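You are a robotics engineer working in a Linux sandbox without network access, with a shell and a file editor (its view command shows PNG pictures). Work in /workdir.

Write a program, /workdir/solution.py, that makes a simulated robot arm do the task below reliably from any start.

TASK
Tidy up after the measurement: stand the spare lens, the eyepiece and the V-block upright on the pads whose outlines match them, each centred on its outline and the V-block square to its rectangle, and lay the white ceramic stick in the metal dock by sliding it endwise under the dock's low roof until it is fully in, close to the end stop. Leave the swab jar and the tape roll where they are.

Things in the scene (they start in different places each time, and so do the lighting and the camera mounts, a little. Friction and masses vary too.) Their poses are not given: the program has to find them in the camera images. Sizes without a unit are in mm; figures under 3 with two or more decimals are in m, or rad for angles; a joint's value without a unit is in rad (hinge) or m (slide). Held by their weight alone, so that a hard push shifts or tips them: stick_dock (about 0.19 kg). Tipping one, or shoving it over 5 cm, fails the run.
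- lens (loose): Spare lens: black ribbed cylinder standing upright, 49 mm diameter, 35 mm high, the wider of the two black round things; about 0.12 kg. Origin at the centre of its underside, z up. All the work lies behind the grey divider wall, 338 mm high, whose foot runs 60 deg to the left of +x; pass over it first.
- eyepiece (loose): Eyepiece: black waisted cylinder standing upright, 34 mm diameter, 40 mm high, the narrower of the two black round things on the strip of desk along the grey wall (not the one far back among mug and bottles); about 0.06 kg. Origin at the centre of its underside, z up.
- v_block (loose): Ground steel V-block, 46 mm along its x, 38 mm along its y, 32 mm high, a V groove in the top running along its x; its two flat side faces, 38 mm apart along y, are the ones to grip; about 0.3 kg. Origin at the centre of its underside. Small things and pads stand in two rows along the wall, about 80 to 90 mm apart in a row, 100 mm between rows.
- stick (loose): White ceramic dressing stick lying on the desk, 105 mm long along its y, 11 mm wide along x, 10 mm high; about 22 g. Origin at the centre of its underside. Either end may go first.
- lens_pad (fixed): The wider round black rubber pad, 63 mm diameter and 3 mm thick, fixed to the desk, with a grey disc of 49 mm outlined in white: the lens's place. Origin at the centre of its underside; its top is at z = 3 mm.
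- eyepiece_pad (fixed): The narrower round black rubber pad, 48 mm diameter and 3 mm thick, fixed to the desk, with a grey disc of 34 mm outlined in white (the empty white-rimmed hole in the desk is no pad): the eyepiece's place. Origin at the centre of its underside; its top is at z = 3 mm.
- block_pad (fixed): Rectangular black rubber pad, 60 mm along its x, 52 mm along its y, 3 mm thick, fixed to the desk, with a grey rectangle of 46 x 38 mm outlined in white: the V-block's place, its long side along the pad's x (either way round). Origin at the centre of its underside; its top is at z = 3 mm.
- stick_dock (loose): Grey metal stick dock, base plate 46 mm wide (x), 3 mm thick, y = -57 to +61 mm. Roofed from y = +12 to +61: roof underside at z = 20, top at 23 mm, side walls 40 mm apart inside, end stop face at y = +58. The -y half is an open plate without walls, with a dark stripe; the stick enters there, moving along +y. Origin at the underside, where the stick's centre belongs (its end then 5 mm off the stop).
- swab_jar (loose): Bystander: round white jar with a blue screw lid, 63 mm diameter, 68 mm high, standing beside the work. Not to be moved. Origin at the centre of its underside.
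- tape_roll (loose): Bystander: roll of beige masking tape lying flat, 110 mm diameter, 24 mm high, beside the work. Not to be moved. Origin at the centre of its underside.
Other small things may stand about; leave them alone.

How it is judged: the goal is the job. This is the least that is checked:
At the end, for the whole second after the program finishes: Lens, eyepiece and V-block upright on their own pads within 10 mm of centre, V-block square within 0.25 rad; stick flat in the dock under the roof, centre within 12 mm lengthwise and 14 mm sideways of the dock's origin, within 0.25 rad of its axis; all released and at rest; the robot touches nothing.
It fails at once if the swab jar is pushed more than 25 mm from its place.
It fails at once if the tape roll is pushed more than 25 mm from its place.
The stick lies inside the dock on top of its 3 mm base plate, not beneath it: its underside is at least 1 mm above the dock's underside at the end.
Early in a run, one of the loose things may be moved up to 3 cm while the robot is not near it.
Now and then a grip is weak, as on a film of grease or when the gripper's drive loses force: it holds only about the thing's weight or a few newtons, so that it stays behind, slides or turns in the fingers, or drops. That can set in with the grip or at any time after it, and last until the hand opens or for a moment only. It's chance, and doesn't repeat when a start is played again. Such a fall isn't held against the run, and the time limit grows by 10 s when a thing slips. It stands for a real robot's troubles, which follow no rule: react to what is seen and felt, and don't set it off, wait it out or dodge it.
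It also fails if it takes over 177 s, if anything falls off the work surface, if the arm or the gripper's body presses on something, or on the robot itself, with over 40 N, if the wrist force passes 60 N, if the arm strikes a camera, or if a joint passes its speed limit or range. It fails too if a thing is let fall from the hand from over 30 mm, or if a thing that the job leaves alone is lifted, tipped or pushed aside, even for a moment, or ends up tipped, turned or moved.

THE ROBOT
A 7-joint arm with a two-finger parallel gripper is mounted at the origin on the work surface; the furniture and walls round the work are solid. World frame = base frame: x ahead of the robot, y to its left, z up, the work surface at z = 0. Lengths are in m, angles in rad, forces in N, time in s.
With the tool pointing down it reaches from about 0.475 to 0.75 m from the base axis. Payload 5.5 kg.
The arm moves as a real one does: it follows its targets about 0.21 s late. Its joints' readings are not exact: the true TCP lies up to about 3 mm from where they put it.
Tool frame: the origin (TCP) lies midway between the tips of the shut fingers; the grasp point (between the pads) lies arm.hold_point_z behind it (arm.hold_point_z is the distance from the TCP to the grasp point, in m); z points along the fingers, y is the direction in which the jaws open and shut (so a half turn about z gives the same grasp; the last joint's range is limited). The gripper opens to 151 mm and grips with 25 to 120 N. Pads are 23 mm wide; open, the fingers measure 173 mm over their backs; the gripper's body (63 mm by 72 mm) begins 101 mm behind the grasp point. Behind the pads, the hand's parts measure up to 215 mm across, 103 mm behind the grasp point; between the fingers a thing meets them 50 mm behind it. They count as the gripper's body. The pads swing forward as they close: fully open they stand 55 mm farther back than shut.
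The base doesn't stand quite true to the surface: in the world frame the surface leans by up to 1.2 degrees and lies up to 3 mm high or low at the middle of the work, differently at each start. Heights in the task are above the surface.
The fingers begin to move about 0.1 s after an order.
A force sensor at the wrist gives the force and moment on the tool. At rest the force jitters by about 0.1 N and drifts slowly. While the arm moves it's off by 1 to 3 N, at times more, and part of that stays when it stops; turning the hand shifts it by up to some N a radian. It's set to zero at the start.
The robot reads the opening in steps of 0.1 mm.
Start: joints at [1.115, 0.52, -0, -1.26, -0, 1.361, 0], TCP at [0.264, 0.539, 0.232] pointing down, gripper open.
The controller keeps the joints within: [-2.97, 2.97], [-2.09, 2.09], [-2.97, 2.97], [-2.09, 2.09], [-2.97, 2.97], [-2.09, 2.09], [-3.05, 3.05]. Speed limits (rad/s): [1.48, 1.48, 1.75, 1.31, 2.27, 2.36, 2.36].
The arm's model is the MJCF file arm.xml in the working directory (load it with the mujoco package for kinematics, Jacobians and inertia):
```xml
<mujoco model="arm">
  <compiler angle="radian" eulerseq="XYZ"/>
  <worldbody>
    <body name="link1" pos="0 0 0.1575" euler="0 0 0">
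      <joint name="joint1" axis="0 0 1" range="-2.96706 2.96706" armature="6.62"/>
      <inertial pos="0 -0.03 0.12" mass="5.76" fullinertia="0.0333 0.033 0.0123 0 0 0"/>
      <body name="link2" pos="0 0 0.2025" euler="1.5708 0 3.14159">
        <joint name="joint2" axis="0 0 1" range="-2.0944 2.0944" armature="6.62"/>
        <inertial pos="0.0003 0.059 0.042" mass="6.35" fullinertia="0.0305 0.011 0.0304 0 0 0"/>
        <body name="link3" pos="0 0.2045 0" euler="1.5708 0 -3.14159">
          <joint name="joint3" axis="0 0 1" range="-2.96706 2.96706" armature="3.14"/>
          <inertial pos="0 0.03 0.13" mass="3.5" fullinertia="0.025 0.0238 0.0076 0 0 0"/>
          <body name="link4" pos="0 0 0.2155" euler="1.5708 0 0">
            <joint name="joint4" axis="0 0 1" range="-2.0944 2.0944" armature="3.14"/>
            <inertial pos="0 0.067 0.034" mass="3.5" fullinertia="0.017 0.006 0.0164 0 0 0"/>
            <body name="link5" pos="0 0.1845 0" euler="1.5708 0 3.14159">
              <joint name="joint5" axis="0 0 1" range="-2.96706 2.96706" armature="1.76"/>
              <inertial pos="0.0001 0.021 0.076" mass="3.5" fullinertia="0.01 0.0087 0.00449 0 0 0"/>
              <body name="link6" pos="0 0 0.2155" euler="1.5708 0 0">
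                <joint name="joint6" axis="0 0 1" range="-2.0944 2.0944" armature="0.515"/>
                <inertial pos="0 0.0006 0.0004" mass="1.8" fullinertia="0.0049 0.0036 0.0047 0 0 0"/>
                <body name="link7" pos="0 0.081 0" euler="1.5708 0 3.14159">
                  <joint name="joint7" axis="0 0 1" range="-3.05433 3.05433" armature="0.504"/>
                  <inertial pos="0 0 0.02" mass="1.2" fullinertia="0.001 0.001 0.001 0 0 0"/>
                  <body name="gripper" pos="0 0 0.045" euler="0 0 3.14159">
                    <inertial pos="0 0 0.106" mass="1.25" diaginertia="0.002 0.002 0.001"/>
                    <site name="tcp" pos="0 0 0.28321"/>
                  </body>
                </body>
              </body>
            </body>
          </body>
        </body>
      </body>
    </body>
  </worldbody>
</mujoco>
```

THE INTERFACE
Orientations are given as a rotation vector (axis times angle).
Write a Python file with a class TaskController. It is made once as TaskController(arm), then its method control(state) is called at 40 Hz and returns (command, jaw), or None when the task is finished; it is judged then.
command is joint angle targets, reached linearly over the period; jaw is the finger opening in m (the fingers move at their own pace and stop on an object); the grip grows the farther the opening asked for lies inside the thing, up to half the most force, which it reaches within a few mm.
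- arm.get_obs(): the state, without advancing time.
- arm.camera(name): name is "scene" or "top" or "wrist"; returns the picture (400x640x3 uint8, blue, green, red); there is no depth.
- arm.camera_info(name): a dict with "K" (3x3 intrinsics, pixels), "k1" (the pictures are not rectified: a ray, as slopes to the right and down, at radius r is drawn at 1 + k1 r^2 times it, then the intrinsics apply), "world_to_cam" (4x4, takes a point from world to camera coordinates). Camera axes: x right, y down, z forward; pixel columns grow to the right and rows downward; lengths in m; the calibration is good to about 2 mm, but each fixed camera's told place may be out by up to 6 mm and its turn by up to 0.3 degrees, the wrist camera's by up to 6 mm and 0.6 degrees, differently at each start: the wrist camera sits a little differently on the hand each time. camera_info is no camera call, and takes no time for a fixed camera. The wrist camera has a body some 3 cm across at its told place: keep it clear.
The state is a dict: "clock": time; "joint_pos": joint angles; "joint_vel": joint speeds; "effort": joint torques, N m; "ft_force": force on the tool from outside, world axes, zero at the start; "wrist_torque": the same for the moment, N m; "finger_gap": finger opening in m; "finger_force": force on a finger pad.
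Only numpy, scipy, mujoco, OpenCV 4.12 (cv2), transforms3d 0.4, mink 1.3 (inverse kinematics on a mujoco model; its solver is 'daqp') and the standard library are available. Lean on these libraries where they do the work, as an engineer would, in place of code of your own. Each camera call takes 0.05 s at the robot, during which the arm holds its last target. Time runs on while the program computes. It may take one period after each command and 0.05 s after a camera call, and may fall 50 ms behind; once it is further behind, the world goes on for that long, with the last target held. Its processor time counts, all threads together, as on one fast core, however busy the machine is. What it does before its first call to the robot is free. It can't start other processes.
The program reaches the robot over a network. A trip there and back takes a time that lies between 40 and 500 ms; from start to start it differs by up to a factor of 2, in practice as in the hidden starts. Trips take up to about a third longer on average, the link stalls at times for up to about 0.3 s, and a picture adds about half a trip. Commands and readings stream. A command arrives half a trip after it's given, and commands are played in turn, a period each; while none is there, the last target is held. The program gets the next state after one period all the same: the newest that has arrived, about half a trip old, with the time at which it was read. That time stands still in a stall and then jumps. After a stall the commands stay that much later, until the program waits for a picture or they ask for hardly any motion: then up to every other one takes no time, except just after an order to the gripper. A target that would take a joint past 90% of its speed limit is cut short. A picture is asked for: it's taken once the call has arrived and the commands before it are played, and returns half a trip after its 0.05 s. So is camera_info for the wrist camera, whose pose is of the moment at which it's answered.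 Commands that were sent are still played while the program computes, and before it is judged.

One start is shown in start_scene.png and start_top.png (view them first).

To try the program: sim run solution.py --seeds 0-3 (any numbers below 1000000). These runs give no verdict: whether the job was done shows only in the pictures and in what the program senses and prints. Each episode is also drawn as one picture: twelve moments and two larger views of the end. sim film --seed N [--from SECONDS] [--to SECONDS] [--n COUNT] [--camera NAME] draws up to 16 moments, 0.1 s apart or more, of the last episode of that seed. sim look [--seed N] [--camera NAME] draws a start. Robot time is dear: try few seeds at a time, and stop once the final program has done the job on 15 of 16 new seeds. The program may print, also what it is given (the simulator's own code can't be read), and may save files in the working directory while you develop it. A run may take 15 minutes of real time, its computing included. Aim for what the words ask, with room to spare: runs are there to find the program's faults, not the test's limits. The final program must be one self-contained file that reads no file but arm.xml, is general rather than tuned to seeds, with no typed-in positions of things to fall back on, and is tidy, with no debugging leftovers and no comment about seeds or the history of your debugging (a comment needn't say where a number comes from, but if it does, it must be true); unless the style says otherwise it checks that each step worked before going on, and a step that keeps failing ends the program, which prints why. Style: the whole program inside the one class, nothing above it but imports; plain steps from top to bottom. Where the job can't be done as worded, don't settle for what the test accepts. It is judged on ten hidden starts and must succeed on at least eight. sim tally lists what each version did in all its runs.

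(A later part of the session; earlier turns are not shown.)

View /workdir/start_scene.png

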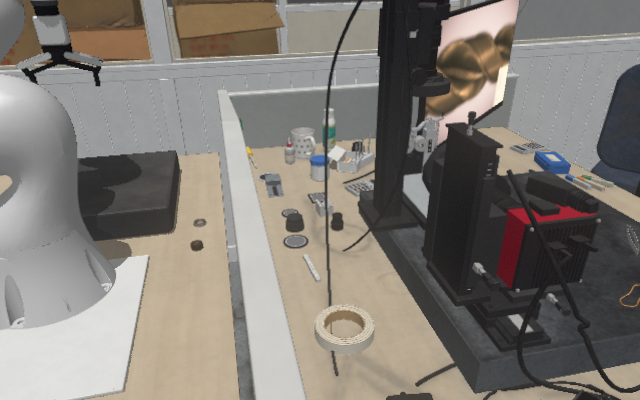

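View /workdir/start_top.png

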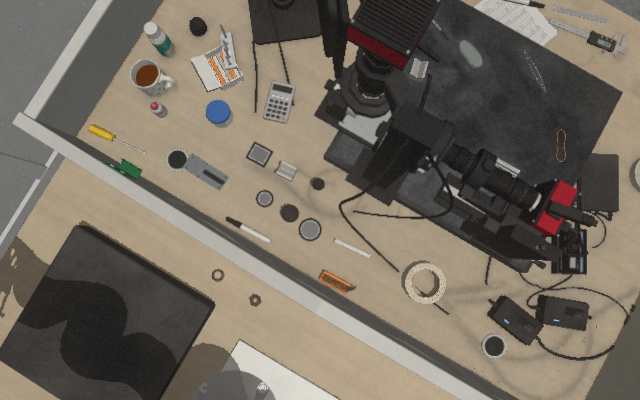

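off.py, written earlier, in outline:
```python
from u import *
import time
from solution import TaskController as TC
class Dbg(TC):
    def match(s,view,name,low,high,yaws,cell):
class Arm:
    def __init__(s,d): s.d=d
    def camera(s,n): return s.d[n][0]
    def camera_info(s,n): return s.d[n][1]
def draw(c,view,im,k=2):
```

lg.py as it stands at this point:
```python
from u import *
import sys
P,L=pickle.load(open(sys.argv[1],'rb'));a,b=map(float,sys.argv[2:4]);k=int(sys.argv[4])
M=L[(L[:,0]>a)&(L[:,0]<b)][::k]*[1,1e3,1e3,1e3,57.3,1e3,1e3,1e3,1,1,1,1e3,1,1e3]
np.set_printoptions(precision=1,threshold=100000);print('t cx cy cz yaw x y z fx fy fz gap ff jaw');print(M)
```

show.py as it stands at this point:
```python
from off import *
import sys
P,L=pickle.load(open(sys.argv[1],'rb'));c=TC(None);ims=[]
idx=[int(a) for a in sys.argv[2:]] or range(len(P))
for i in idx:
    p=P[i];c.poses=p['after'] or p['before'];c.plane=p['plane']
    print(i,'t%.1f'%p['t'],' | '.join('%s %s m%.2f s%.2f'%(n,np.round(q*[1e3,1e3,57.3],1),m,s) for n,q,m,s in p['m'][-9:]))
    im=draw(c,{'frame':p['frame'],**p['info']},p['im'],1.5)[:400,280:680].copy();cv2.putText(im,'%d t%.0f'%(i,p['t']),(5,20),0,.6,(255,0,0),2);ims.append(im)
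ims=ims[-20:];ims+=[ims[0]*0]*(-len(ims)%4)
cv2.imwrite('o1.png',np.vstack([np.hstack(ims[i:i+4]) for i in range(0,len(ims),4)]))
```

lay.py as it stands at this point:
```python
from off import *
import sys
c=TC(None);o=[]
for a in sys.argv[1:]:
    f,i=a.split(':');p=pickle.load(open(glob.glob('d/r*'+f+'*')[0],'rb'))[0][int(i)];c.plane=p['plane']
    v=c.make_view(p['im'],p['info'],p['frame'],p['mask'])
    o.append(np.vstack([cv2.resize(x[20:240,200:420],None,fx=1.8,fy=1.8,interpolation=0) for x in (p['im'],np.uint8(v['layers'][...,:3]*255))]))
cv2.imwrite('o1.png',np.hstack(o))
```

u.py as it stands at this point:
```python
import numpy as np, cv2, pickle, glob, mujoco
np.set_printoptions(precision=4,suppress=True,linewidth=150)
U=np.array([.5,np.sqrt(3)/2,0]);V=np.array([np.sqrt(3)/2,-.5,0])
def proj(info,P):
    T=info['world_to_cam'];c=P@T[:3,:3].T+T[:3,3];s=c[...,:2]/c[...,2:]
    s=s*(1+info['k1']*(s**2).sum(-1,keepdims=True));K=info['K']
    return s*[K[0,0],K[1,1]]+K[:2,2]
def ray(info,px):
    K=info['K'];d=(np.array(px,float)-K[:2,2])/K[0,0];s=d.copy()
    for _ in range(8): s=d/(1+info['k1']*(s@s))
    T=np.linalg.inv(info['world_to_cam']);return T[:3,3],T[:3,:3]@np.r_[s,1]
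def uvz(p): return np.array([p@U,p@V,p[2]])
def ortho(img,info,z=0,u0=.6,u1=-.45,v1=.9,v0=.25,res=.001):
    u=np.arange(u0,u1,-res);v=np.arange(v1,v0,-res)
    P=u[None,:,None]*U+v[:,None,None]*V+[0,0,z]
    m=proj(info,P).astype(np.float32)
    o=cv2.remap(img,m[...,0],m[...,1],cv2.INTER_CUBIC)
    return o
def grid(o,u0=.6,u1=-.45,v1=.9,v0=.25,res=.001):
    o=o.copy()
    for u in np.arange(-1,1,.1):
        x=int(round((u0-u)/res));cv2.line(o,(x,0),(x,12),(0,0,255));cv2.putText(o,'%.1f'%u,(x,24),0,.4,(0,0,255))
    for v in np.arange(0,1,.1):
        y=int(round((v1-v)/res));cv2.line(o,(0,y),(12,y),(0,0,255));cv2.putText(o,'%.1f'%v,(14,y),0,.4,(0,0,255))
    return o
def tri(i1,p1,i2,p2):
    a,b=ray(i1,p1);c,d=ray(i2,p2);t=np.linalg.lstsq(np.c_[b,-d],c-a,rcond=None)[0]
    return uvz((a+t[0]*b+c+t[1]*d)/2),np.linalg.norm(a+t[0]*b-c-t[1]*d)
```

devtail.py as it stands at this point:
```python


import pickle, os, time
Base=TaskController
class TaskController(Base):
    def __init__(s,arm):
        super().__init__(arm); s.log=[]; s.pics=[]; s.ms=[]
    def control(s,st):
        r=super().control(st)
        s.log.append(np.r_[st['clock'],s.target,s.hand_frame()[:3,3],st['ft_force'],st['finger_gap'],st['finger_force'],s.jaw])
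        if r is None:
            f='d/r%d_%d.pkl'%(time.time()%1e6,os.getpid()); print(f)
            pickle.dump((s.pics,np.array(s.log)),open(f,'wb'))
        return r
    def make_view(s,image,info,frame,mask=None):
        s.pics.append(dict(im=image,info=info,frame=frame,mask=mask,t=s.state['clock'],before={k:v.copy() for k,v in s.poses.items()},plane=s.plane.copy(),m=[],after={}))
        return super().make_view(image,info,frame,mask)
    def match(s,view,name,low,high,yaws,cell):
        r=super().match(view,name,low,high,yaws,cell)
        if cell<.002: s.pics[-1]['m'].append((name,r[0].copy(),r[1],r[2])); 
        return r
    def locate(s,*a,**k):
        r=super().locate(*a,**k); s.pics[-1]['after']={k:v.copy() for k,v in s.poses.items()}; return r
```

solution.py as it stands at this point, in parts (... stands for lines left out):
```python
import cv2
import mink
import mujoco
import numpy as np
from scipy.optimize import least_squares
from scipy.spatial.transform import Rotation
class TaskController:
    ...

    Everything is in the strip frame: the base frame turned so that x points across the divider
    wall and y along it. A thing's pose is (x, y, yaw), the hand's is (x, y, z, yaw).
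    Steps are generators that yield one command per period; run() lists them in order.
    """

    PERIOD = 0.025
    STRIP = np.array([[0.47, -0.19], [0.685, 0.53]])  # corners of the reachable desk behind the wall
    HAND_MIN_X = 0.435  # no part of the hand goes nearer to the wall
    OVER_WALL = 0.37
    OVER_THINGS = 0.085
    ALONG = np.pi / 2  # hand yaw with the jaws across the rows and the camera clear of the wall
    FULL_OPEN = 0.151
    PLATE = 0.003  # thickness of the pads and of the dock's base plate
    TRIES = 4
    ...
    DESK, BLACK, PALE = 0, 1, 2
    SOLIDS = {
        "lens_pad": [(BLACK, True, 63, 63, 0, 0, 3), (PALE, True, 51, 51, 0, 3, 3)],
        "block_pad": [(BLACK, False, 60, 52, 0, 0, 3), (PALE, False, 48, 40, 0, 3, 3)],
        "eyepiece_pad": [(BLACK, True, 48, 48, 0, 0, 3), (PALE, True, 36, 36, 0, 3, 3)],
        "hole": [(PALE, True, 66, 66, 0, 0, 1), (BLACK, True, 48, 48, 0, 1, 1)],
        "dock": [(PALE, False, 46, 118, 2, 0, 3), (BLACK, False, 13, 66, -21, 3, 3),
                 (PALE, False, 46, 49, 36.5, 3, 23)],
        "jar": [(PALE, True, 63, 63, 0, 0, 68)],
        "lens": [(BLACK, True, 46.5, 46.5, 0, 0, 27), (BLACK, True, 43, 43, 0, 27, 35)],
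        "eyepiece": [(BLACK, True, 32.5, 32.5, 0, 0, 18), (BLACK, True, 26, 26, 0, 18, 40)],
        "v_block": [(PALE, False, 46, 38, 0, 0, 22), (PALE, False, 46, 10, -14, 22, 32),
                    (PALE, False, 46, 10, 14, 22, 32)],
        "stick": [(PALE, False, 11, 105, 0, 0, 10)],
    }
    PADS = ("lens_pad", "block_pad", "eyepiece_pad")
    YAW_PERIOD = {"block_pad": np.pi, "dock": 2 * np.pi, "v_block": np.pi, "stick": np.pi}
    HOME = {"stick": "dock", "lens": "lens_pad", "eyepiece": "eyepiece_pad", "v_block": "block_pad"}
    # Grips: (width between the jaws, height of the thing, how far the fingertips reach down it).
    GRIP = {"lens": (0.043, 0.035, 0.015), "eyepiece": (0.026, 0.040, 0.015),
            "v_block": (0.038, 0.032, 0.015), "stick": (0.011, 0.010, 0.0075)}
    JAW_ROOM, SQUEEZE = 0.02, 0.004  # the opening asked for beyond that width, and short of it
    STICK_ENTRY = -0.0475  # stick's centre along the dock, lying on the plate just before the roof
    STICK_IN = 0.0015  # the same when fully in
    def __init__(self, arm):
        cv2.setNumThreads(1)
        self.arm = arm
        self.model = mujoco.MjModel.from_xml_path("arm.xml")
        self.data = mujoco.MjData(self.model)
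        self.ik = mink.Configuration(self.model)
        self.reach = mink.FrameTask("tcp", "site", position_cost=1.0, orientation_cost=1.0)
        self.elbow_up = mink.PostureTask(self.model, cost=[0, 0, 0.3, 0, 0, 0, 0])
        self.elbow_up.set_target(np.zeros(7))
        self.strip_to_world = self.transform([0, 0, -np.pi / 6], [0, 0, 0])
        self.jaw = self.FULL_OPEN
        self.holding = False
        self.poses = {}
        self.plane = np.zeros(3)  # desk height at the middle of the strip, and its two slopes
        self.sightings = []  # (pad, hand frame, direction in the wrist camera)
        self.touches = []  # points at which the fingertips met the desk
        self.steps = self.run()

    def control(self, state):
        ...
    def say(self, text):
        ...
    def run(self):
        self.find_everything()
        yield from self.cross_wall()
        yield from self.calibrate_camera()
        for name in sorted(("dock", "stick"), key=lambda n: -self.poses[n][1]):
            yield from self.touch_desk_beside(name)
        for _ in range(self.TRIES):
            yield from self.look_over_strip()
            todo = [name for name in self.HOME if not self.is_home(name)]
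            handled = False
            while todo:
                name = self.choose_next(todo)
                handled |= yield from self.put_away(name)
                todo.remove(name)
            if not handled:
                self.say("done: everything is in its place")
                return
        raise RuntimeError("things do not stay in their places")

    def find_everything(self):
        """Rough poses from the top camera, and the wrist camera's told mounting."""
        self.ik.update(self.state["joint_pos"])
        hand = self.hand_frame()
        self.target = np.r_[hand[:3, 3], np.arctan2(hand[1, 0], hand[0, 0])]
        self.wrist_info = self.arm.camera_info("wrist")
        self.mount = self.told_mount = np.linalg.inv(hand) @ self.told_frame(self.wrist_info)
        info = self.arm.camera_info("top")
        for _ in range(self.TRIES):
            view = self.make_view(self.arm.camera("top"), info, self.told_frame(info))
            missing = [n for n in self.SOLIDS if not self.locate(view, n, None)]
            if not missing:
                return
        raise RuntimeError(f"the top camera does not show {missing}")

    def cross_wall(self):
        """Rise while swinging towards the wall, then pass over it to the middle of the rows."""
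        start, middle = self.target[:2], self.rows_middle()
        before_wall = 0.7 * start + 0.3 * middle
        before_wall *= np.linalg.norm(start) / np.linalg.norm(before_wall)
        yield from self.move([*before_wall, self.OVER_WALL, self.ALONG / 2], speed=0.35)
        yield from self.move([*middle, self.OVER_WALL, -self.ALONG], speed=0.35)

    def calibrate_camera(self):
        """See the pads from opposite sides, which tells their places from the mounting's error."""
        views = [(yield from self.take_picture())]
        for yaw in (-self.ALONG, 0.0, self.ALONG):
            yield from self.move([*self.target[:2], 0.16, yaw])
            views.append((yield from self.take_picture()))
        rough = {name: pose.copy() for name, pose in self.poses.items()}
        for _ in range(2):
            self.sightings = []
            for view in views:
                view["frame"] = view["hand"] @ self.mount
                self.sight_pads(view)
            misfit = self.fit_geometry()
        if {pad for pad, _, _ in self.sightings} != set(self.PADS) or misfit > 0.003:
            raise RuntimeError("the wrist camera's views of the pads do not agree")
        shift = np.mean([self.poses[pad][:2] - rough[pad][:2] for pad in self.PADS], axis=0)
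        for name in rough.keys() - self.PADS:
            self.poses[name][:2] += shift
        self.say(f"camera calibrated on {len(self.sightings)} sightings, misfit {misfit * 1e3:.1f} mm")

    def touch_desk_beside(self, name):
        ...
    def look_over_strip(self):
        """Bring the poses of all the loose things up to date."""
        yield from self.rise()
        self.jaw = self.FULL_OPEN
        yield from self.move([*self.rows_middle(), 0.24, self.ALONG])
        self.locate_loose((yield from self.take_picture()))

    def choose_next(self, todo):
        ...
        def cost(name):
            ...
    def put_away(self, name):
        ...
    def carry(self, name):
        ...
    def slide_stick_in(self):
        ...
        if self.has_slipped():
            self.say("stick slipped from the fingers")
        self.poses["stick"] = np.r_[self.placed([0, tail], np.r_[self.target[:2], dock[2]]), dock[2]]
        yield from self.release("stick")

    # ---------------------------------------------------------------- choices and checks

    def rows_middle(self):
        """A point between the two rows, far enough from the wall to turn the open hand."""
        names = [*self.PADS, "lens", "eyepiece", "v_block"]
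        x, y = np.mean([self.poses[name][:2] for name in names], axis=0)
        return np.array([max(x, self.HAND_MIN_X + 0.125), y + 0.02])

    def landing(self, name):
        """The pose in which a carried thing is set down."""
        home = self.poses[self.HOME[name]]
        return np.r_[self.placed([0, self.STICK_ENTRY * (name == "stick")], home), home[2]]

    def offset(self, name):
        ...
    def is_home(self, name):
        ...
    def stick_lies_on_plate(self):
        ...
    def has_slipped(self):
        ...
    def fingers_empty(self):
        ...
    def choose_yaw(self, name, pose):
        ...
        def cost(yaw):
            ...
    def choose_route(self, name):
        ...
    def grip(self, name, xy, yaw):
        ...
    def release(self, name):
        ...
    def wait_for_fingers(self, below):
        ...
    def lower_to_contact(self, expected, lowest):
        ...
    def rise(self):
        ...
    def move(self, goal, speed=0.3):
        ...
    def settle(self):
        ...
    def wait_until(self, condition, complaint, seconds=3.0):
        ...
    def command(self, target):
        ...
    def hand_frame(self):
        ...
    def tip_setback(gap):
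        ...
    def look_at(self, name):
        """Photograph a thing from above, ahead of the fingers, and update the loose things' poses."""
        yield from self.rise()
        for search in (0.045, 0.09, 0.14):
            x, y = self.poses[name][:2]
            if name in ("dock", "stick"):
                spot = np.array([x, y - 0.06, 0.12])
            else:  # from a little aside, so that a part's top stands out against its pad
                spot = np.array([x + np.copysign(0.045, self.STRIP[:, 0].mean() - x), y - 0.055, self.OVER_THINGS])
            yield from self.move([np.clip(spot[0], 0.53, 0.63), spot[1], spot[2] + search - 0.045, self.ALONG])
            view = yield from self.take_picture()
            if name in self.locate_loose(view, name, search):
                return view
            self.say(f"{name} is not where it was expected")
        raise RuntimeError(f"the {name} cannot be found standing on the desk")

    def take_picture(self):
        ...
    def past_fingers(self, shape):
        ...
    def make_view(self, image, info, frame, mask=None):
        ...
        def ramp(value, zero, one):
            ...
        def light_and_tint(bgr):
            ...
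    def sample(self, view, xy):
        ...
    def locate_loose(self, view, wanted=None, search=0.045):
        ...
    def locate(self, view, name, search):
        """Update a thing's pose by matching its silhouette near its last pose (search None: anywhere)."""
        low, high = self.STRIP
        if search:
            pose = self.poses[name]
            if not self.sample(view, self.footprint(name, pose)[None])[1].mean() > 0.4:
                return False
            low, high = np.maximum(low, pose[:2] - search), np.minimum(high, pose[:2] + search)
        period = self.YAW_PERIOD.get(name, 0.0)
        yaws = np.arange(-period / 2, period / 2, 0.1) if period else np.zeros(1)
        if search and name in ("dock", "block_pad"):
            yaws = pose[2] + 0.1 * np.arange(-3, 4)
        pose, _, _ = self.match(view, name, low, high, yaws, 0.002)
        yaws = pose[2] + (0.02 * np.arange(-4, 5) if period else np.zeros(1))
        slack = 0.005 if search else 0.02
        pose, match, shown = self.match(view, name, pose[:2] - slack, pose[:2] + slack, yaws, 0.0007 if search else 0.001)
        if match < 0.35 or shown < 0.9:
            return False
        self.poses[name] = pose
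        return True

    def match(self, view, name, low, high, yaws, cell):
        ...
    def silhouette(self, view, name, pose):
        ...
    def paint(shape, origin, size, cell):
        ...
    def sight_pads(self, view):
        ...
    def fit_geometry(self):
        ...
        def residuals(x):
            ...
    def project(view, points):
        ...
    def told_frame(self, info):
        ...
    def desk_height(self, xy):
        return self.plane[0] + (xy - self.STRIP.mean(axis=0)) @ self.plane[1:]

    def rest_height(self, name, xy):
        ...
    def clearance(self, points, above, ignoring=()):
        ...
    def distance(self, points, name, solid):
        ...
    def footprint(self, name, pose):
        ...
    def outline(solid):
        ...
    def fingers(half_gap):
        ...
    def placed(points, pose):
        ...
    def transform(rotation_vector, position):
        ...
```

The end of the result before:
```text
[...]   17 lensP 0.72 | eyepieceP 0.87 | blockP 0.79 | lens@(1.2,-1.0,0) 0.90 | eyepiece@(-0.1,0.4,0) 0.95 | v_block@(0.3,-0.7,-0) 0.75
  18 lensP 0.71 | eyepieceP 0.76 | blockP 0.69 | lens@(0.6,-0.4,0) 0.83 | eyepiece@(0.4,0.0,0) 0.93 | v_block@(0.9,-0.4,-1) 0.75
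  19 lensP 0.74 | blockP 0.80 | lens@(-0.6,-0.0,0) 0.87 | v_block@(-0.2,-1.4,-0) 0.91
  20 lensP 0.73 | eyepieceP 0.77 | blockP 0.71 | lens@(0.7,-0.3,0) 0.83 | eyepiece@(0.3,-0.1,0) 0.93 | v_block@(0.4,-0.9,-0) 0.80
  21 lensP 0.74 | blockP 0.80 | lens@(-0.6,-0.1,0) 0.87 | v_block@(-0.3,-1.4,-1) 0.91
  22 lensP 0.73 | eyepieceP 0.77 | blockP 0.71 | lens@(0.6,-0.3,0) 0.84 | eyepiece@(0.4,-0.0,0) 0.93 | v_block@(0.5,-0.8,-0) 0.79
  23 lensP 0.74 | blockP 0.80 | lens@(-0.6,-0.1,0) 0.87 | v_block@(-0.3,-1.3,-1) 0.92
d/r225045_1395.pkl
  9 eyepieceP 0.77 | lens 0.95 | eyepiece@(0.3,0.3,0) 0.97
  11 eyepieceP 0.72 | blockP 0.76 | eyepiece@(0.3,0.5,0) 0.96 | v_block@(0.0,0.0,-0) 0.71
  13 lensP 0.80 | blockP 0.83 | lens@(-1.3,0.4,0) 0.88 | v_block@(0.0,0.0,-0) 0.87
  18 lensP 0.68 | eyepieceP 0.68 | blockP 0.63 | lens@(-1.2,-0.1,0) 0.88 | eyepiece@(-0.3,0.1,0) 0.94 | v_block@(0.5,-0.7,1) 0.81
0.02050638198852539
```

```bash
cd /workdir; python - <<'E'
s=open('solution.py').read()
def rep(a,b):
    global s
    assert s.count(a)==1,a
    s=s.replace(a,b)
rep('[[0.47, -0.19], [0.685, 0.53]]','[[0.47, -0.15], [0.685, 0.55]]')
rep('''    YAW_PERIOD =''','''    IN_ROWS = (*PADS, "lens", "eyepiece", "v_block")
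    YAW_PERIOD =''')
rep('''        for _ in range(self.TRIES):
            view = self.make_view(self.arm.camera("top"), info, self.told_frame(info))
            missing = [n for n in self.SOLIDS if not self.locate(view, n, None)]
            if not missing:
''','''        for _ in range(self.TRIES):
            view = self.make_view(self.arm.camera("top"), info, self.told_frame(info))
            self.top_matches = {name: self.locate(view, name, None) for name in self.SOLIDS}
            missing = [name for name in ("dock", "stick", "jar") if not self.top_matches[name]]
            if not missing:
''')
rep('''        yield from self.calibrate_camera()
''','''        overview = yield from self.take_picture()
        self.identify_rows(overview)
        yield from self.calibrate_camera(overview)
''')
rep('''    def calibrate_camera(self):''','''    def identify_rows(self, overview):
        """Search for the pads and parts again with the wrist camera, and trust the camera that fits better."""
        from_top = {name: self.poses.pop(name) for name in self.IN_ROWS if name in self.poses}
        worst = min([self.locate(overview, name, None) for name in self.IN_ROWS])
        worst_from_top = min(self.top_matches[name] for name in self.IN_ROWS)
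        if worst_from_top > worst:
            self.poses.update(from_top)
        elif not worst:
            raise RuntimeError("neither camera shows all the pads and parts")

    def calibrate_camera(self, overview):''')
rep('views = [(yield from self.take_picture())]','views = [overview]')
rep('''        rough = {name: pose.copy() for name, pose in self.poses.items()}
''','')
rep('''        shift = np.mean([self.poses[pad][:2] - rough[pad][:2] for pad in self.PADS], axis=0)
        for name in rough.keys() - self.PADS:
            self.poses[name][:2] += shift
''','''        for name in self.SOLIDS:
            if name in self.poses and name not in self.PADS:
                self.locate(overview, name, 0.045)
''')
a=s.index('    def rows_middle');b=s.index('    def landing');s=s[:a]+s[b:]
s=s.replace('self.rows_middle()','self.MIDDLE').replace('self.STRIP.mean(axis=0)','self.MIDDLE').replace('self.STRIP[:, 0].mean()','self.MIDDLE[0]').replace('to the middle of the rows','to the middle of the strip')
rep('''    HAND_MIN_X =''','''    MIDDLE = STRIP.mean(axis=0)
    HAND_MIN_X =''')
rep('''        """Update a thing's pose by matching its silhouette near its last pose (search None: anywhere)."""''',
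'''        """Update a thing's pose by matching its silhouette near its last pose (search None: anywhere).

        Returns how well it fits, or 0 if it is not found.
        """''')
rep('''.mean() > 0.4:
                return False''','''.mean() > 0.4:
                return 0.0''')
rep('''shown < 0.9:
            return False
        self.poses[name] = pose
        return True''','''shown < 0.9:
            return 0.0
        self.poses[name] = pose
        return match''')
rep('''        self.poses = {}
''','''        self.poses = {}
        self.top_matches = {}  # how well each thing fitted in the top camera's picture
''')
open('solution.py','w').write(s)
E
cat > a13.py <<'E'
from off import *
for f in sorted(glob.glob('d/r*')):
    P,L=pickle.load(open(f,'rb'));c=Dbg(None);c.out=[];c.poses={k:v for k,v in P[0]['after'].items() if k not in c.IN_ROWS};p=P[1]
    v=c.make_view(p['im'],p['info'],p['frame'],p['mask']);t=time.time()
    print([(round(c.locate(v,n,None),2),round(np.linalg.norm((c.poses[n]-P[0]['after'][n])[:2])*1e3)) for n in c.IN_ROWS].__repr__().replace('np.float64',''),round(time.time()-t,2))
E
python a13.py; cat solution.py devtail.py > dev.py; sim run dev.py --seeds 5-10 | grep -v -E "carrying the (lens|eyepiece|v_block) 22|stick 14 mm|drawn"
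```

```text
[((0.89), 6), ((0.88), 5), ((0.9), 5), ((0.94), 4), ((0.94), 19), ((0.95), 7)] 0.47
[((0.87), 12), ((0.89), 12), ((0.85), 11), ((0.94), 23), ((0.91), 11), ((0.91), 11)] 0.46
[((0.89), 6), ((0.89), 5), ((0.9), 5), ((0.94), 4), ((0.95), 19), ((0.95), 7)] 0.48
[((0.89), 9), ((0.88), 9), ((0.84), 9), ((0.91), 8), ((0.87), 8), ((0.91), 33)] 0.48
[((0.87), 3), ((0.86), 3), ((0.84), 3), ((0.91), 3), ((0.9), 4), ((0.76), 20)] 0.49
[((0.88), 7), ((0.88), 8), ((0.88), 8), ((0.96), 19), ((0.92), 7), ((0.87), 8)] 0.49
[((0.89), 8), ((0.89), 7), ((0.85), 7), ((0.82), 16), ((0.86), 7), ((0.79), 6)] 0.48
[((0.87), 12), ((0.89), 12), ((0.85), 11), ((0.94), 23), ((0.89), 11), ((0.91), 11)] 0.48
seed 5: ran (140.22 s, 4.61 s of it while the program computed)
  peaks (forces smoothed over 0.04 s; joint_speed as a share of its limit): {'wrist_N': 25.96, 'joint_speed': 0.65}
  printed:
      15.2 s  camera calibrated on 12 sightings, misfit 0.1 mm
      25.0 s  desk felt +5.2 mm from where it was expected
      38.0 s  desk felt +0.1 mm from where it was expected
      47.0 s  lens: fingers shut to 40.4 mm with 46 N
      56.0 s  lens felt to land, +0.7 mm from the expected height
      58.9 s  lens at (+0.2, +1.1) mm, +0.00 rad from the lens_pad
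      64.0 s  eyepiece: fingers shut to 24.7 mm with 60 N
      73.0 s  eyepiece felt to land, +1.0 mm from the expected height
      76.0 s  eyepiece at (-0.3, +0.2) mm, +0.00 rad from the eyepiece_pad
      81.6 s  v_block: fingers shut to 37.1 mm with 21 N
      83.2 s  v_block slipped from the fingers
      89.5 s  v_block: fingers shut to 35.6 mm with 54 N
      98.5 s  v_block felt to land, +0.5 mm from the expected height
     101.8 s  v_block at (+1.1, -0.0) mm, +0.00 rad from the block_pad
     111.6 s  stick: fingers shut to 7.8 mm with 30 N
     123.3 s  stick felt to land, +0.5 mm from the expected height
     129.7 s  stick: fingers shut to 7.8 mm with 30 N
     135.4 s  stick at (-0.0, +2.8) mm, -0.00 rad from the dock
     138.5 s  done: everything is in its place
    d/r226695_2002.pkl
seed 6: ran (124.3 s, 4.77 s of it while the program computed)
  peaks (forces smoothed over 0.04 s; joint_speed as a share of its limit): {'wrist_N': 25.09, 'joint_speed': 0.65}
  printed:
      14.6 s  camera calibrated on 12 sightings, misfit 0.1 mm
      26.2 s  desk felt +0.5 mm from where it was expected
      37.8 s  desk felt +0.8 mm from where it was expected
      46.5 s  eyepiece: fingers shut to 24.7 mm with 60 N
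      55.2 s  eyepiece felt to land, +0.9 mm from the expected height
      58.0 s  eyepiece at (-0.1, +0.2) mm, +0.00 rad from the eyepiece_pad
      63.2 s  lens: fingers shut to 40.4 mm with 47 N
      71.3 s  lens felt to land, +0.7 mm from the expected height
      74.0 s  lens at (-2.5, +0.6) mm, +0.00 rad from the lens_pad
      79.3 s  v_block: fingers shut to 35.6 mm with 54 N
      87.6 s  v_block felt to land, +0.6 mm from the expected height
      90.3 s  v_block at (-0.1, -0.7) mm, +0.01 rad from the block_pad
      99.2 s  stick: fingers shut to 8.0 mm with 31 N
     109.4 s  stick felt to land, +0.3 mm from the expected height
     115.3 s  stick: fingers shut to 7.8 mm with 30 N
     120.4 s  stick at (-0.5, +1.5) mm, +0.04 rad from the dock
     122.6 s  done: everything is in its place
    d/r226682_2005.pkl
seed 7: stopped at 177.01 s: out of time (177.01 s, 2.63 s of it while the program computed)
  peaks (forces smoothed over 0.04 s; joint_speed as a share of its limit): {'wrist_N': 16.57, 'joint_speed': 0.64}
  printed:
      15.6 s  camera calibrated on 12 sightings, misfit 0.1 mm
seed 8: ran (139.08 s, 4.7 s of it while the program computed)
  peaks (forces smoothed over 0.04 s; joint_speed as a share of its limit): {'wrist_N': 19.17, 'joint_speed': 0.65}
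  printed:
      15.5 s  camera calibrated on 12 sightings, misfit 0.1 mm
      27.8 s  desk felt +0.5 mm from where it was expected
      40.5 s  desk felt -0.2 mm from where it was expected
      49.4 s  eyepiece: fingers shut to 24.6 mm with 60 N
      57.8 s  eyepiece felt to land, +0.9 mm from the expected height
      60.7 s  eyepiece at (+0.7, -0.2) mm, +0.00 rad from the eyepiece_pad
      66.2 s  v_block: fingers shut to 35.6 mm with 54 N
      74.2 s  v_block felt to land, +0.6 mm from the expected height
      77.2 s  v_block at (+0.3, +0.0) mm, -0.00 rad from the block_pad
      82.8 s  lens: fingers shut to 42.9 mm with 9 N
      84.3 s  lens slipped from the fingers
      90.5 s  lens: fingers shut to 40.4 mm with 46 N
      99.5 s  lens felt to land, +0.5 mm from the expected height
     102.4 s  lens at (+0.2, +0.8) mm, +0.00 rad from the lens_pad
     112.2 s  stick: fingers shut to 8.0 mm with 31 N
     123.1 s  stick felt to land, +0.3 mm from the expected height
     129.5 s  stick: fingers shut to 7.8 mm with 30 N
     135.0 s  stick at (+1.0, -0.9) mm, -0.04 rad from the dock
     137.3 s  done: everything is in its place
    d/r226699_2006.pkl
seed 9: ran (138.67 s, 4.49 s of it while the program computed)
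  peaks (forces smoothed over 0.04 s; joint_speed as a share of its limit): {'wrist_N': 19.71, 'joint_speed': 0.65}
  printed:
      15.8 s  camera calibrated on 12 sightings, misfit 0.1 mm
      30.1 s  desk felt -1.2 mm from where it was expected
      42.5 s  desk felt +1.2 mm from where it was expected
      51.8 s  lens: fingers shut to 40.4 mm with 46 N
      61.2 s  lens felt to land, +0.9 mm from the expected height
      64.3 s  lens at (-2.0, -0.1) mm, +0.00 rad from the lens_pad
      69.6 s  eyepiece: fingers shut to 23.9 mm with 60 N
      79.1 s  eyepiece felt to land, +0.7 mm from the expected height
      82.1 s  eyepiece at (-0.5, -0.2) mm, +0.00 rad from the eyepiece_pad
      87.7 s  v_block: fingers shut to 35.6 mm with 54 N
      87.7 s  carrying the v_block 29 mm above the desk
      98.7 s  v_block felt to land, +0.9 mm from the expected height
     101.9 s  v_block at (-0.3, +0.1) mm, -0.00 rad from the block_pad
     111.3 s  stick: fingers shut to 8.0 mm with 31 N
     122.1 s  stick felt to land, +0.3 mm from the expected height
     128.8 s  stick: fingers shut to 7.8 mm with 30 N
     134.6 s  stick at (+0.6, +2.7) mm, -0.04 rad from the dock
     137.1 s  done: everything is in its place
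    d/r226804_2046.pkl
seed 10: ran (123.51 s, 4.95 s of it while the program computed)
  peaks (forces smoothed over 0.04 s; joint_speed as a share of its limit): {'wrist_N': 21.16, 'joint_speed': 0.65}
  printed:
      14.9 s  camera calibrated on 12 sightings, misfit 0.1 mm
      25.3 s  desk felt +3.2 mm from where it was expected
      36.1 s  desk felt +2.4 mm from where it was expected
      44.9 s  eyepiece: fingers shut to 24.0 mm with 60 N
      52.9 s  eyepiece felt to land, +0.9 mm from the expected height
      55.7 s  eyepiece at (-0.2, +0.8) mm, +0.00 rad from the eyepiece_pad
      60.6 s  lens: fingers shut to 40.4 mm with 46 N
      69.0 s  lens felt to land, +0.9 mm from the expected height
      71.8 s  lens at (-3.5, +2.2) mm, +0.00 rad from the lens_pad
      81.2 s  stick: fingers shut to 8.0 mm with 31 N
      91.4 s  stick felt to land, +0.3 mm from the expected height
      97.6 s  stick: fingers shut to 7.8 mm with 30 N
     103.1 s  stick at (-1.3, -0.4) mm, +0.00 rad from the dock
     108.6 s  v_block: fingers shut to 35.6 mm with 54 N
     116.6 s  v_block felt to land, +0.6 mm from the expected height
     119.5 s  v_block at (-0.8, +0.2) mm, -0.00 rad from the block_pad
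     121.8 s  done: everything is in its place
    d/r226802_2054.pkl
6 run
```

```bash
cd /workdir; sed 's/        if r is None:/        if st["clock"]>30: r=None\n        if r is None:/' dev.py > dev7.py; sim run dev7.py --seeds 7 | tee l7; python lg.py $(grep -o 'd/r.*pkl' l7) 17 30 10
```

```bash
cd /workdir; ls -t pics | grep _7 | tail -3; python show.py d/r226802_2054.pkl 9 10 11 12 | cut -c1-260;  python lay.py 2054:11 2005:11 2046:9 2054:15
```

View /workdir/o1.png

```text
seed 7: ran (31.61 s, 2.69 s of it while the program computed)
  peaks (forces smoothed over 0.04 s; joint_speed as a share of its limit): {'wrist_N': 16.52, 'joint_speed': 0.65}
  printed:
      15.8 s  camera calibrated on 12 sightings, misfit 0.1 mm
    d/r226850_2125.pkl
seed 7 drawn, picture: /workdir/pics/film_22_7.png
1 run
t cx cy cz yaw x y z fx fy fz gap ff jaw
[[ 17.  558.7 278.  140.   90.  577.1 201.9 159.5  -0.2  -1.3   0.4 138.8   0.    0. ]
 [ 17.3 545.4 333.1 125.9  90.  571.5 226.4 153.2  -0.2  -1.7   0.5  96.5   0.    0. ]
 [ 17.5 539.9 355.9 120.   90.  559.8 276.2 140.5  -0.6  -0.6  -1.7  55.2   0.    0. ]
 [ 17.8 539.9 355.9 120.   90.  546.8 329.4 126.9   0.6   1.5  -0.6  13.8   0.    0. ]
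 [ 18.  539.9 355.9 120.   90.  540.8 352.2 120.9   0.5   0.3   0.2  -0.    0.    0. ]
 [ 18.3 539.9 355.9 120.   90.  540.  355.5 120.1  -0.   -0.1  -0.    0.    0.    0. ]
 [ 19.1 554.5 369.9 110.1  90.  539.9 355.9 120.   -0.2  -0.3  -0.1   0.    0.    0. ]
 [ 19.3 581.9 396.   91.6  90.  541.2 357.1 119.2  -1.   -0.6   0.3  -0.    0.    0. ]
 [ 19.6 591.6 405.3  84.   90.  556.2 371.4 109.4  -0.4  -0.    0.5   0.    0.    0. ]
 [ 19.8 591.6 405.3  55.6  90.  578.5 392.6  94.4   0.6  -0.1  -0.3   0.    0.    0. ]
 [ 20.1 591.6 405.3  21.9  90.  590.2 403.9  82.7   0.5   0.1   1.3   0.    0.    0. ]
 [ 20.3 591.6 405.3  18.1  90.  591.6 405.3  55.6  -0.4  -0.1   0.5  -0.    0.    0. ]
 [ 20.6 591.6 405.3  18.1  90.  591.6 405.3  26.4  -0.2  -0.7  -1.1   0.    0.    0. ]
 [ 20.8 591.6 405.3  18.1  90.  591.7 405.3  19.2  -1.6  -0.1   8.   -0.    0.    0. ]
 [ 21.1 591.6 405.3  18.1  90.  592.  405.5  18.9  -2.7  -0.3  13.7  -0.    0.    0. ]
 [ 21.3 591.6 405.3  18.1  90.  592.  405.6  18.8  -2.8  -0.4  14.2  -0.    0.    0. ]
 [ 21.6 591.6 405.3  18.1  90.  592.  405.6  18.8  -2.8  -0.4  14.3  -0.    0.    0. ]
 [ 21.8 591.6 405.3  18.1  90.  592.  405.6  18.8  -2.8  -0.4  14.4  -0.    0.    0. ]
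 [ 22.1 591.6 405.3  18.1  90.  592.  405.6  18.8  -2.9  -0.3  14.4  -0.    0.    0. ]
 [ 22.3 591.6 405.3  18.1  90.  592.  405.5  18.8  -2.9  -0.4  14.3  -0.    0.    0. ]
 [ 22.6 591.6 405.3  18.1  90.  592.  405.6  18.8  -3.   -0.4  14.3  -0.    0.    0. ]
 [ 22.8 591.6 405.3  18.   90.  592.  405.5  18.8  -2.8  -0.4  14.3  -0.    0.    0. ]
 [ 23.1 591.6 405.3  18.   90.  592.  405.6  18.8  -2.8  -0.4  14.5  -0.    0.    0. ]
 [ 23.3 591.6 405.3  18.   90.  592.  405.6  18.8  -3.1  -0.4  15.2  -0.    0.    0. ]
 [ 23.6 591.6 405.3  18.   90.  592.  405.6  18.8  -3.2  -0.5  15.5  -0.    0.    0. ]
 [ 23.8 591.6 405.3  18.   90.  592.  405.6  18.8  -3.2  -0.5  15.8  -0.    0.    0. ]
 [ 24.1 591.6 405.3  17.9  90.  592.  405.6  18.7  -3.4  -0.4  15.8  -0.    0.    0. ]
 [ 24.3 591.6 405.3  17.9  90.  592.  405.6  18.7  -3.4  -0.4  16.1  -0.    0.    0. ]
 [ 24.6 591.6 405.3  17.9  90.  592.  405.6  18.7  -3.4  -0.5  16.   -0.    0.    0. ]
 [ 24.8 591.6 405.3  18.   90.  592.  405.6  18.8  -3.4  -0.4  16.2  -0.    0.    0. ]
 [ 25.1 591.6 405.3  17.9  90.  592.  405.6  18.7  -3.4  -0.5  16.1  -0.    0.    0. ]
 [ 25.3 591.6 405.3  17.9  90.  592.  405.6  18.7  -3.4  -0.5  16.1  -0.    0.    0. ]
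 [ 25.6 591.6 405.3  17.9  90.  592.  405.6  18.7  -3.5  -0.5  16.2  -0.    0.    0. ]
 [ 25.8 591.6 405.3  17.9  90.  592.  405.6  18.7  -3.4  -0.5  16.2  -0.    0.    0. ]
 [ 26.1 591.6 405.3  17.9  90.  592.  405.6  18.7  -3.3  -0.4  16.2  -0.    0.    0. ]
 [ 26.3 591.6 405.3  17.9  90.  592.  405.6  18.7  -3.4  -0.4  16.2  -0.    0.    0. ]
 [ 26.6 591.6 405.3  17.9  90.  592.  405.6  18.7  -3.4  -0.5  16.2  -0.    0.    0. ]
 [ 26.8 591.6 405.3  17.9  90.  592.  405.6  18.7  -3.4  -0.5  16.2  -0.    0.    0. ]
 [ 27.1 591.6 405.3  17.9  90.  592.  405.6  18.7  -3.4  -0.4  16.2  -0.    0.    0. ]
 [ 27.3 591.6 405.3  17.9  90.  592.  405.6  18.7  -3.4  -0.4  16.2  -0.    0.    0. ]
 [ 27.6 591.6 405.3  17.9  90.  592.  405.6  18.7  -3.5  -0.4  16.2  -0.    0.    0. ]
 [ 27.8 591.6 405.3  17.9  90.  592.  405.6  18.7  -3.4  -0.5  16.2  -0.    0.    0. ]
 [ 28.1 591.6 405.3  17.9  90.  592.  405.6  18.7  -3.4  -0.5  16.2  -0.    0.    0. ]
 [ 28.3 591.6 405.3  17.9  90.  592.  405.6  18.7  -3.5  -0.5  16.1  -0.    0.    0. ]
 [ 28.6 591.6 405.3  17.9  90.  592.  405.6  18.7  -3.5  -0.4  16.3  -0.    0.    0. ]
 [ 28.8 591.6 405.3  17.9  90.  592.  405.6  18.7  -3.4  -0.4  16.2  -0.    0.    0. ]
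 [ 29.1 591.6 405.3  17.9  90.  592.  405.6  18.7  -3.5  -0.5  16.2  -0.    0.    0. ]
 [ 29.3 591.6 405.3  17.9  90.  592.  405.6  18.7  -3.5  -0.6  16.1  -0.    0.    0. ]
 [ 29.6 591.6 405.3  17.9  90.  592.  405.6  18.7  -3.4  -0.5  16.3  -0.    0.    0. ]
 [ 29.8 591.6 405.3  17.9  90.  592.  405.6  18.7  -3.4  -0.4  16.3  -0.    0.    0. ]]
```

```text
film_22_7.png
film_21_7.png
film_7_0.png
9 t55.7 eyepiece_pad [523.1 150.7   0. ] m0.77 s1.00 | eyepiece [522.9 151.5   0. ] m0.96 s1.00
10 t57.5 eyepiece_pad [523.1 150.5   0. ] m0.79 s1.00 | lens [530.3  75.6   0. ] m0.92 s1.00 | eyepiece [522.9 151.6   0. ] m0.95 s1.00
11 t71.8 lens_pad [643.5 120.4   0. ] m0.72 s1.00 | eyepiece_pad [523.1 150.5   0. ] m0.81 s1.00 | lens [640.  122.6   0. ] m0.95 s1.00 | eyepiece [523.1 151.4   0. ] m0.91 s1.00
12 t74.4 dock [510.2 396.   -3.2] m0.94 s1.00 | v_block [629.5 306.7  85.4] m0.94 s0.24
```

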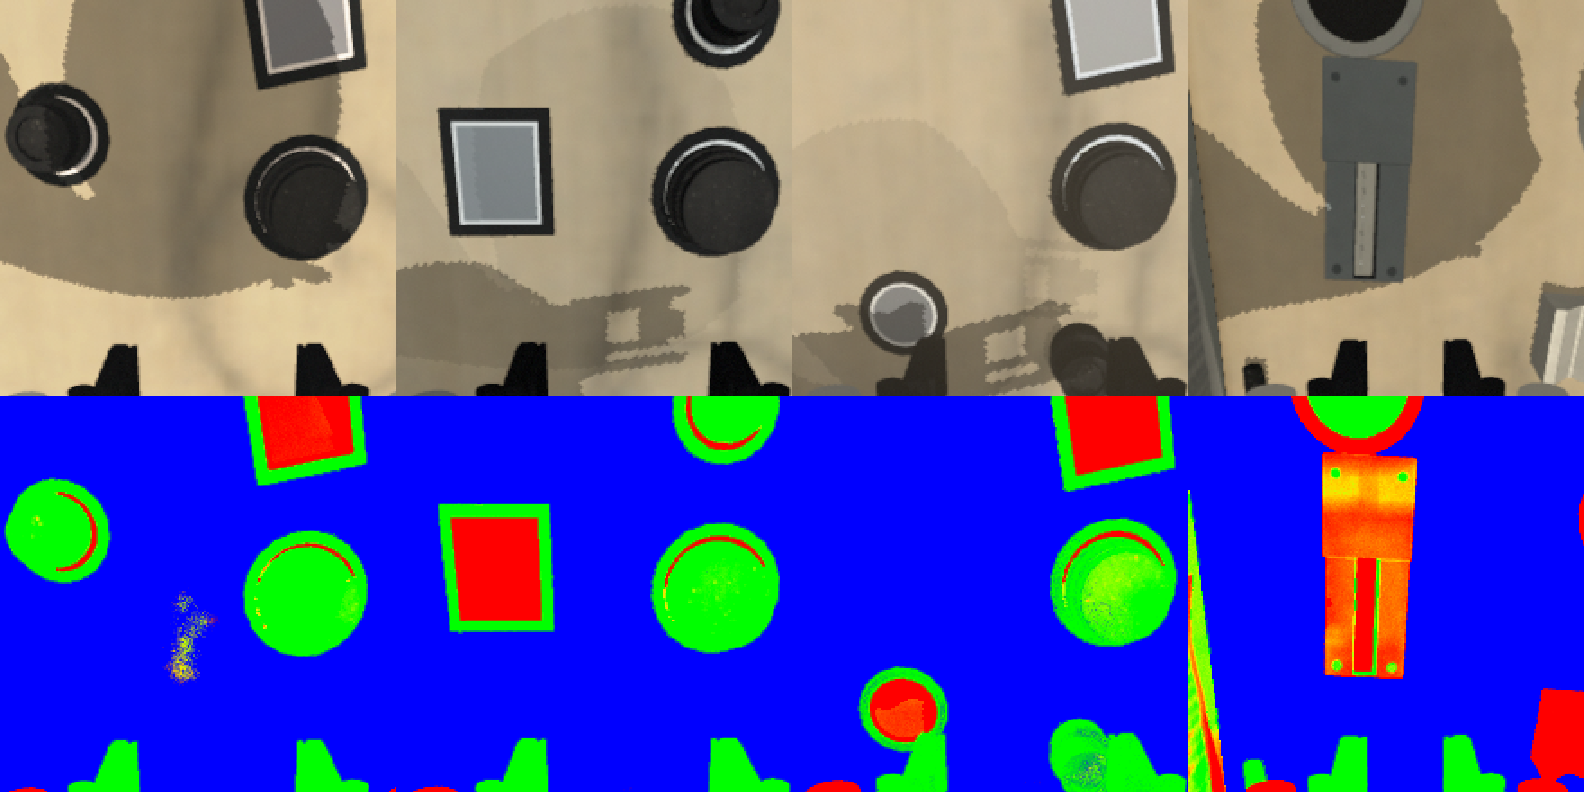

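```bash
cd /workdir; python show.py d/r226850_2125.pkl 1 4 5| cut -c1-900; python - <<'E'
from u import *
for f in sorted(glob.glob('d/r*'))[3:]:
    P,L=pickle.load(open(f,'rb'));i=np.where((L[:,10]>3)&(L[:,0]<45)&(L[:,0]>17)&(L[:,7]<.03))[0]
    j=i[np.r_[True,np.diff(i)>100]][:2]
    print(f,P[5]['plane'],P[min(7,len(P)-1)]['plane'],L[j,5:8].ravel(),'jar',P[5]['before']['jar'][:2])
E
sim film --seed 7 --from 20 --to 22 --n 4 --camera wrist; sim film --seed 7 --from 20 --to 22 --n 4 --camera scene
```

View /workdir/pics/film_22_7.png

```text
1 t6.9 lens_pad [639.3 310.    0. ] m0.89 s1.00 | block_pad [527.5  71.2  80.1] m0.88 s1.00 | eyepiece_pad [534.4 163.    0. ] m0.82 s1.00 | lens [528.5 226.8   0. ] m0.93 s1.00 | eyepiece [634.5 131.6   0. ] m0.93 s1.00 | v_block [629.8 219.8  84.8] m0.87 s1.00
4 t15.8 lens_pad [638.2 303.5   0. ] m0.93 s1.00 | block_pad [527.3  67.1  80.3] m0.89 s1.00 | eyepiece_pad [534.1 158.1   0. ] m0.58 s1.00 | hole [503.3 493.7   0. ] m0.88 s0.91 | dock [539.9 415.9  -3.5] m0.87 s1.00 | jar [640.2 445.9   0. ] m0.82 s0.95 | lens [528.4 221.6   0. ] m0.92 s1.00 | eyepiece [633.5 127.3   0. ] m0.92 s1.00 | v_block [628.6 214.6  84.9] m0.85 s1.00
5 t18.8 dock [541.6 415.3  -3.7] m0.94 s1.00
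d/r225045_1395.pkl [ 0.001  -0.0078  0.0101] [ 0.0029 -0.0056  0.0146] [ 0.5604  0.3916  0.0062  0.5892 -0.0137  0.0002] jar [0.6586 0.4426]
d/r226214_1673.pkl [-0.0007 -0.0098  0.0105] [ 0.0029 -0.0083  0.0156] [ 0.5574  0.4039  0.0067  0.5785 -0.0335 -0.0003] jar [0.6525 0.4467]
d/r226225_1672.pkl [0.0006 0.0124 0.0125] [0.0007 0.0113 0.0154] [ 0.5463  0.395   0.0038  0.5839 -0.0218 -0.0022] jar [0.6509 0.4458]
d/r226237_1676.pkl [ 0.0001 -0.009  -0.0032] [ 0.0049 -0.0078 -0.0078] [0.5545 0.3911 0.0034 0.5804 0.025  0.0061] jar [0.6668 0.4417]
d/r226238_1674.pkl [ 0.0014 -0.0131 -0.0059] [ 0.0019 -0.0128 -0.0074] [0.574  0.3894 0.0003 0.5289 0.0293 0.0036] jar [0.6776 0.4347]
d/r226682_2005.pkl [ 0.0041 -0.0097 -0.0019] [ 0.0049 -0.0095 -0.0028] [ 0.563   0.4669  0.0043  0.5707 -0.0464  0.0057] jar [0.6723 0.4468]
d/r226695_2002.pkl [-0.0006 -0.0077  0.0093] [ 0.0034 -0.0056  0.0158] [ 0.5573  0.4043  0.0067  0.5783 -0.0334 -0.0003] jar [0.6524 0.4488]
d/r226699_2006.pkl [ 0.0014 -0.0028 -0.0047] [ 0.0018 -0.0035 -0.0039] [ 0.5725  0.3968  0.0011  0.5645 -0.0563  0.0029] jar [0.6565 0.4484]
d/r226802_2054.pkl [ 0.0009 -0.0132  0.0026] [ 0.0044 -0.013   0.0009] [ 0.5603  0.3962  0.0048  0.5582 -0.0465  0.0044] jar [0.6535 0.4304]
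d/r226804_2046.pkl [ 0.0011 -0.0088 -0.0079] [ 0.0007 -0.0062 -0.0118] [ 0.5719  0.4024 -0.0017  0.5665 -0.0485  0.0037] jar [0.6431 0.4493]
d/r226850_2125.pkl [0.0029 0.0038 0.0156] [0.0029 0.0038 0.0156] [0.5916 0.4053 0.0193] jar [0.6402 0.4459]
picture: /workdir/pics/part_0_7.png
picture: /workdir/pics/part_1_7.png
```

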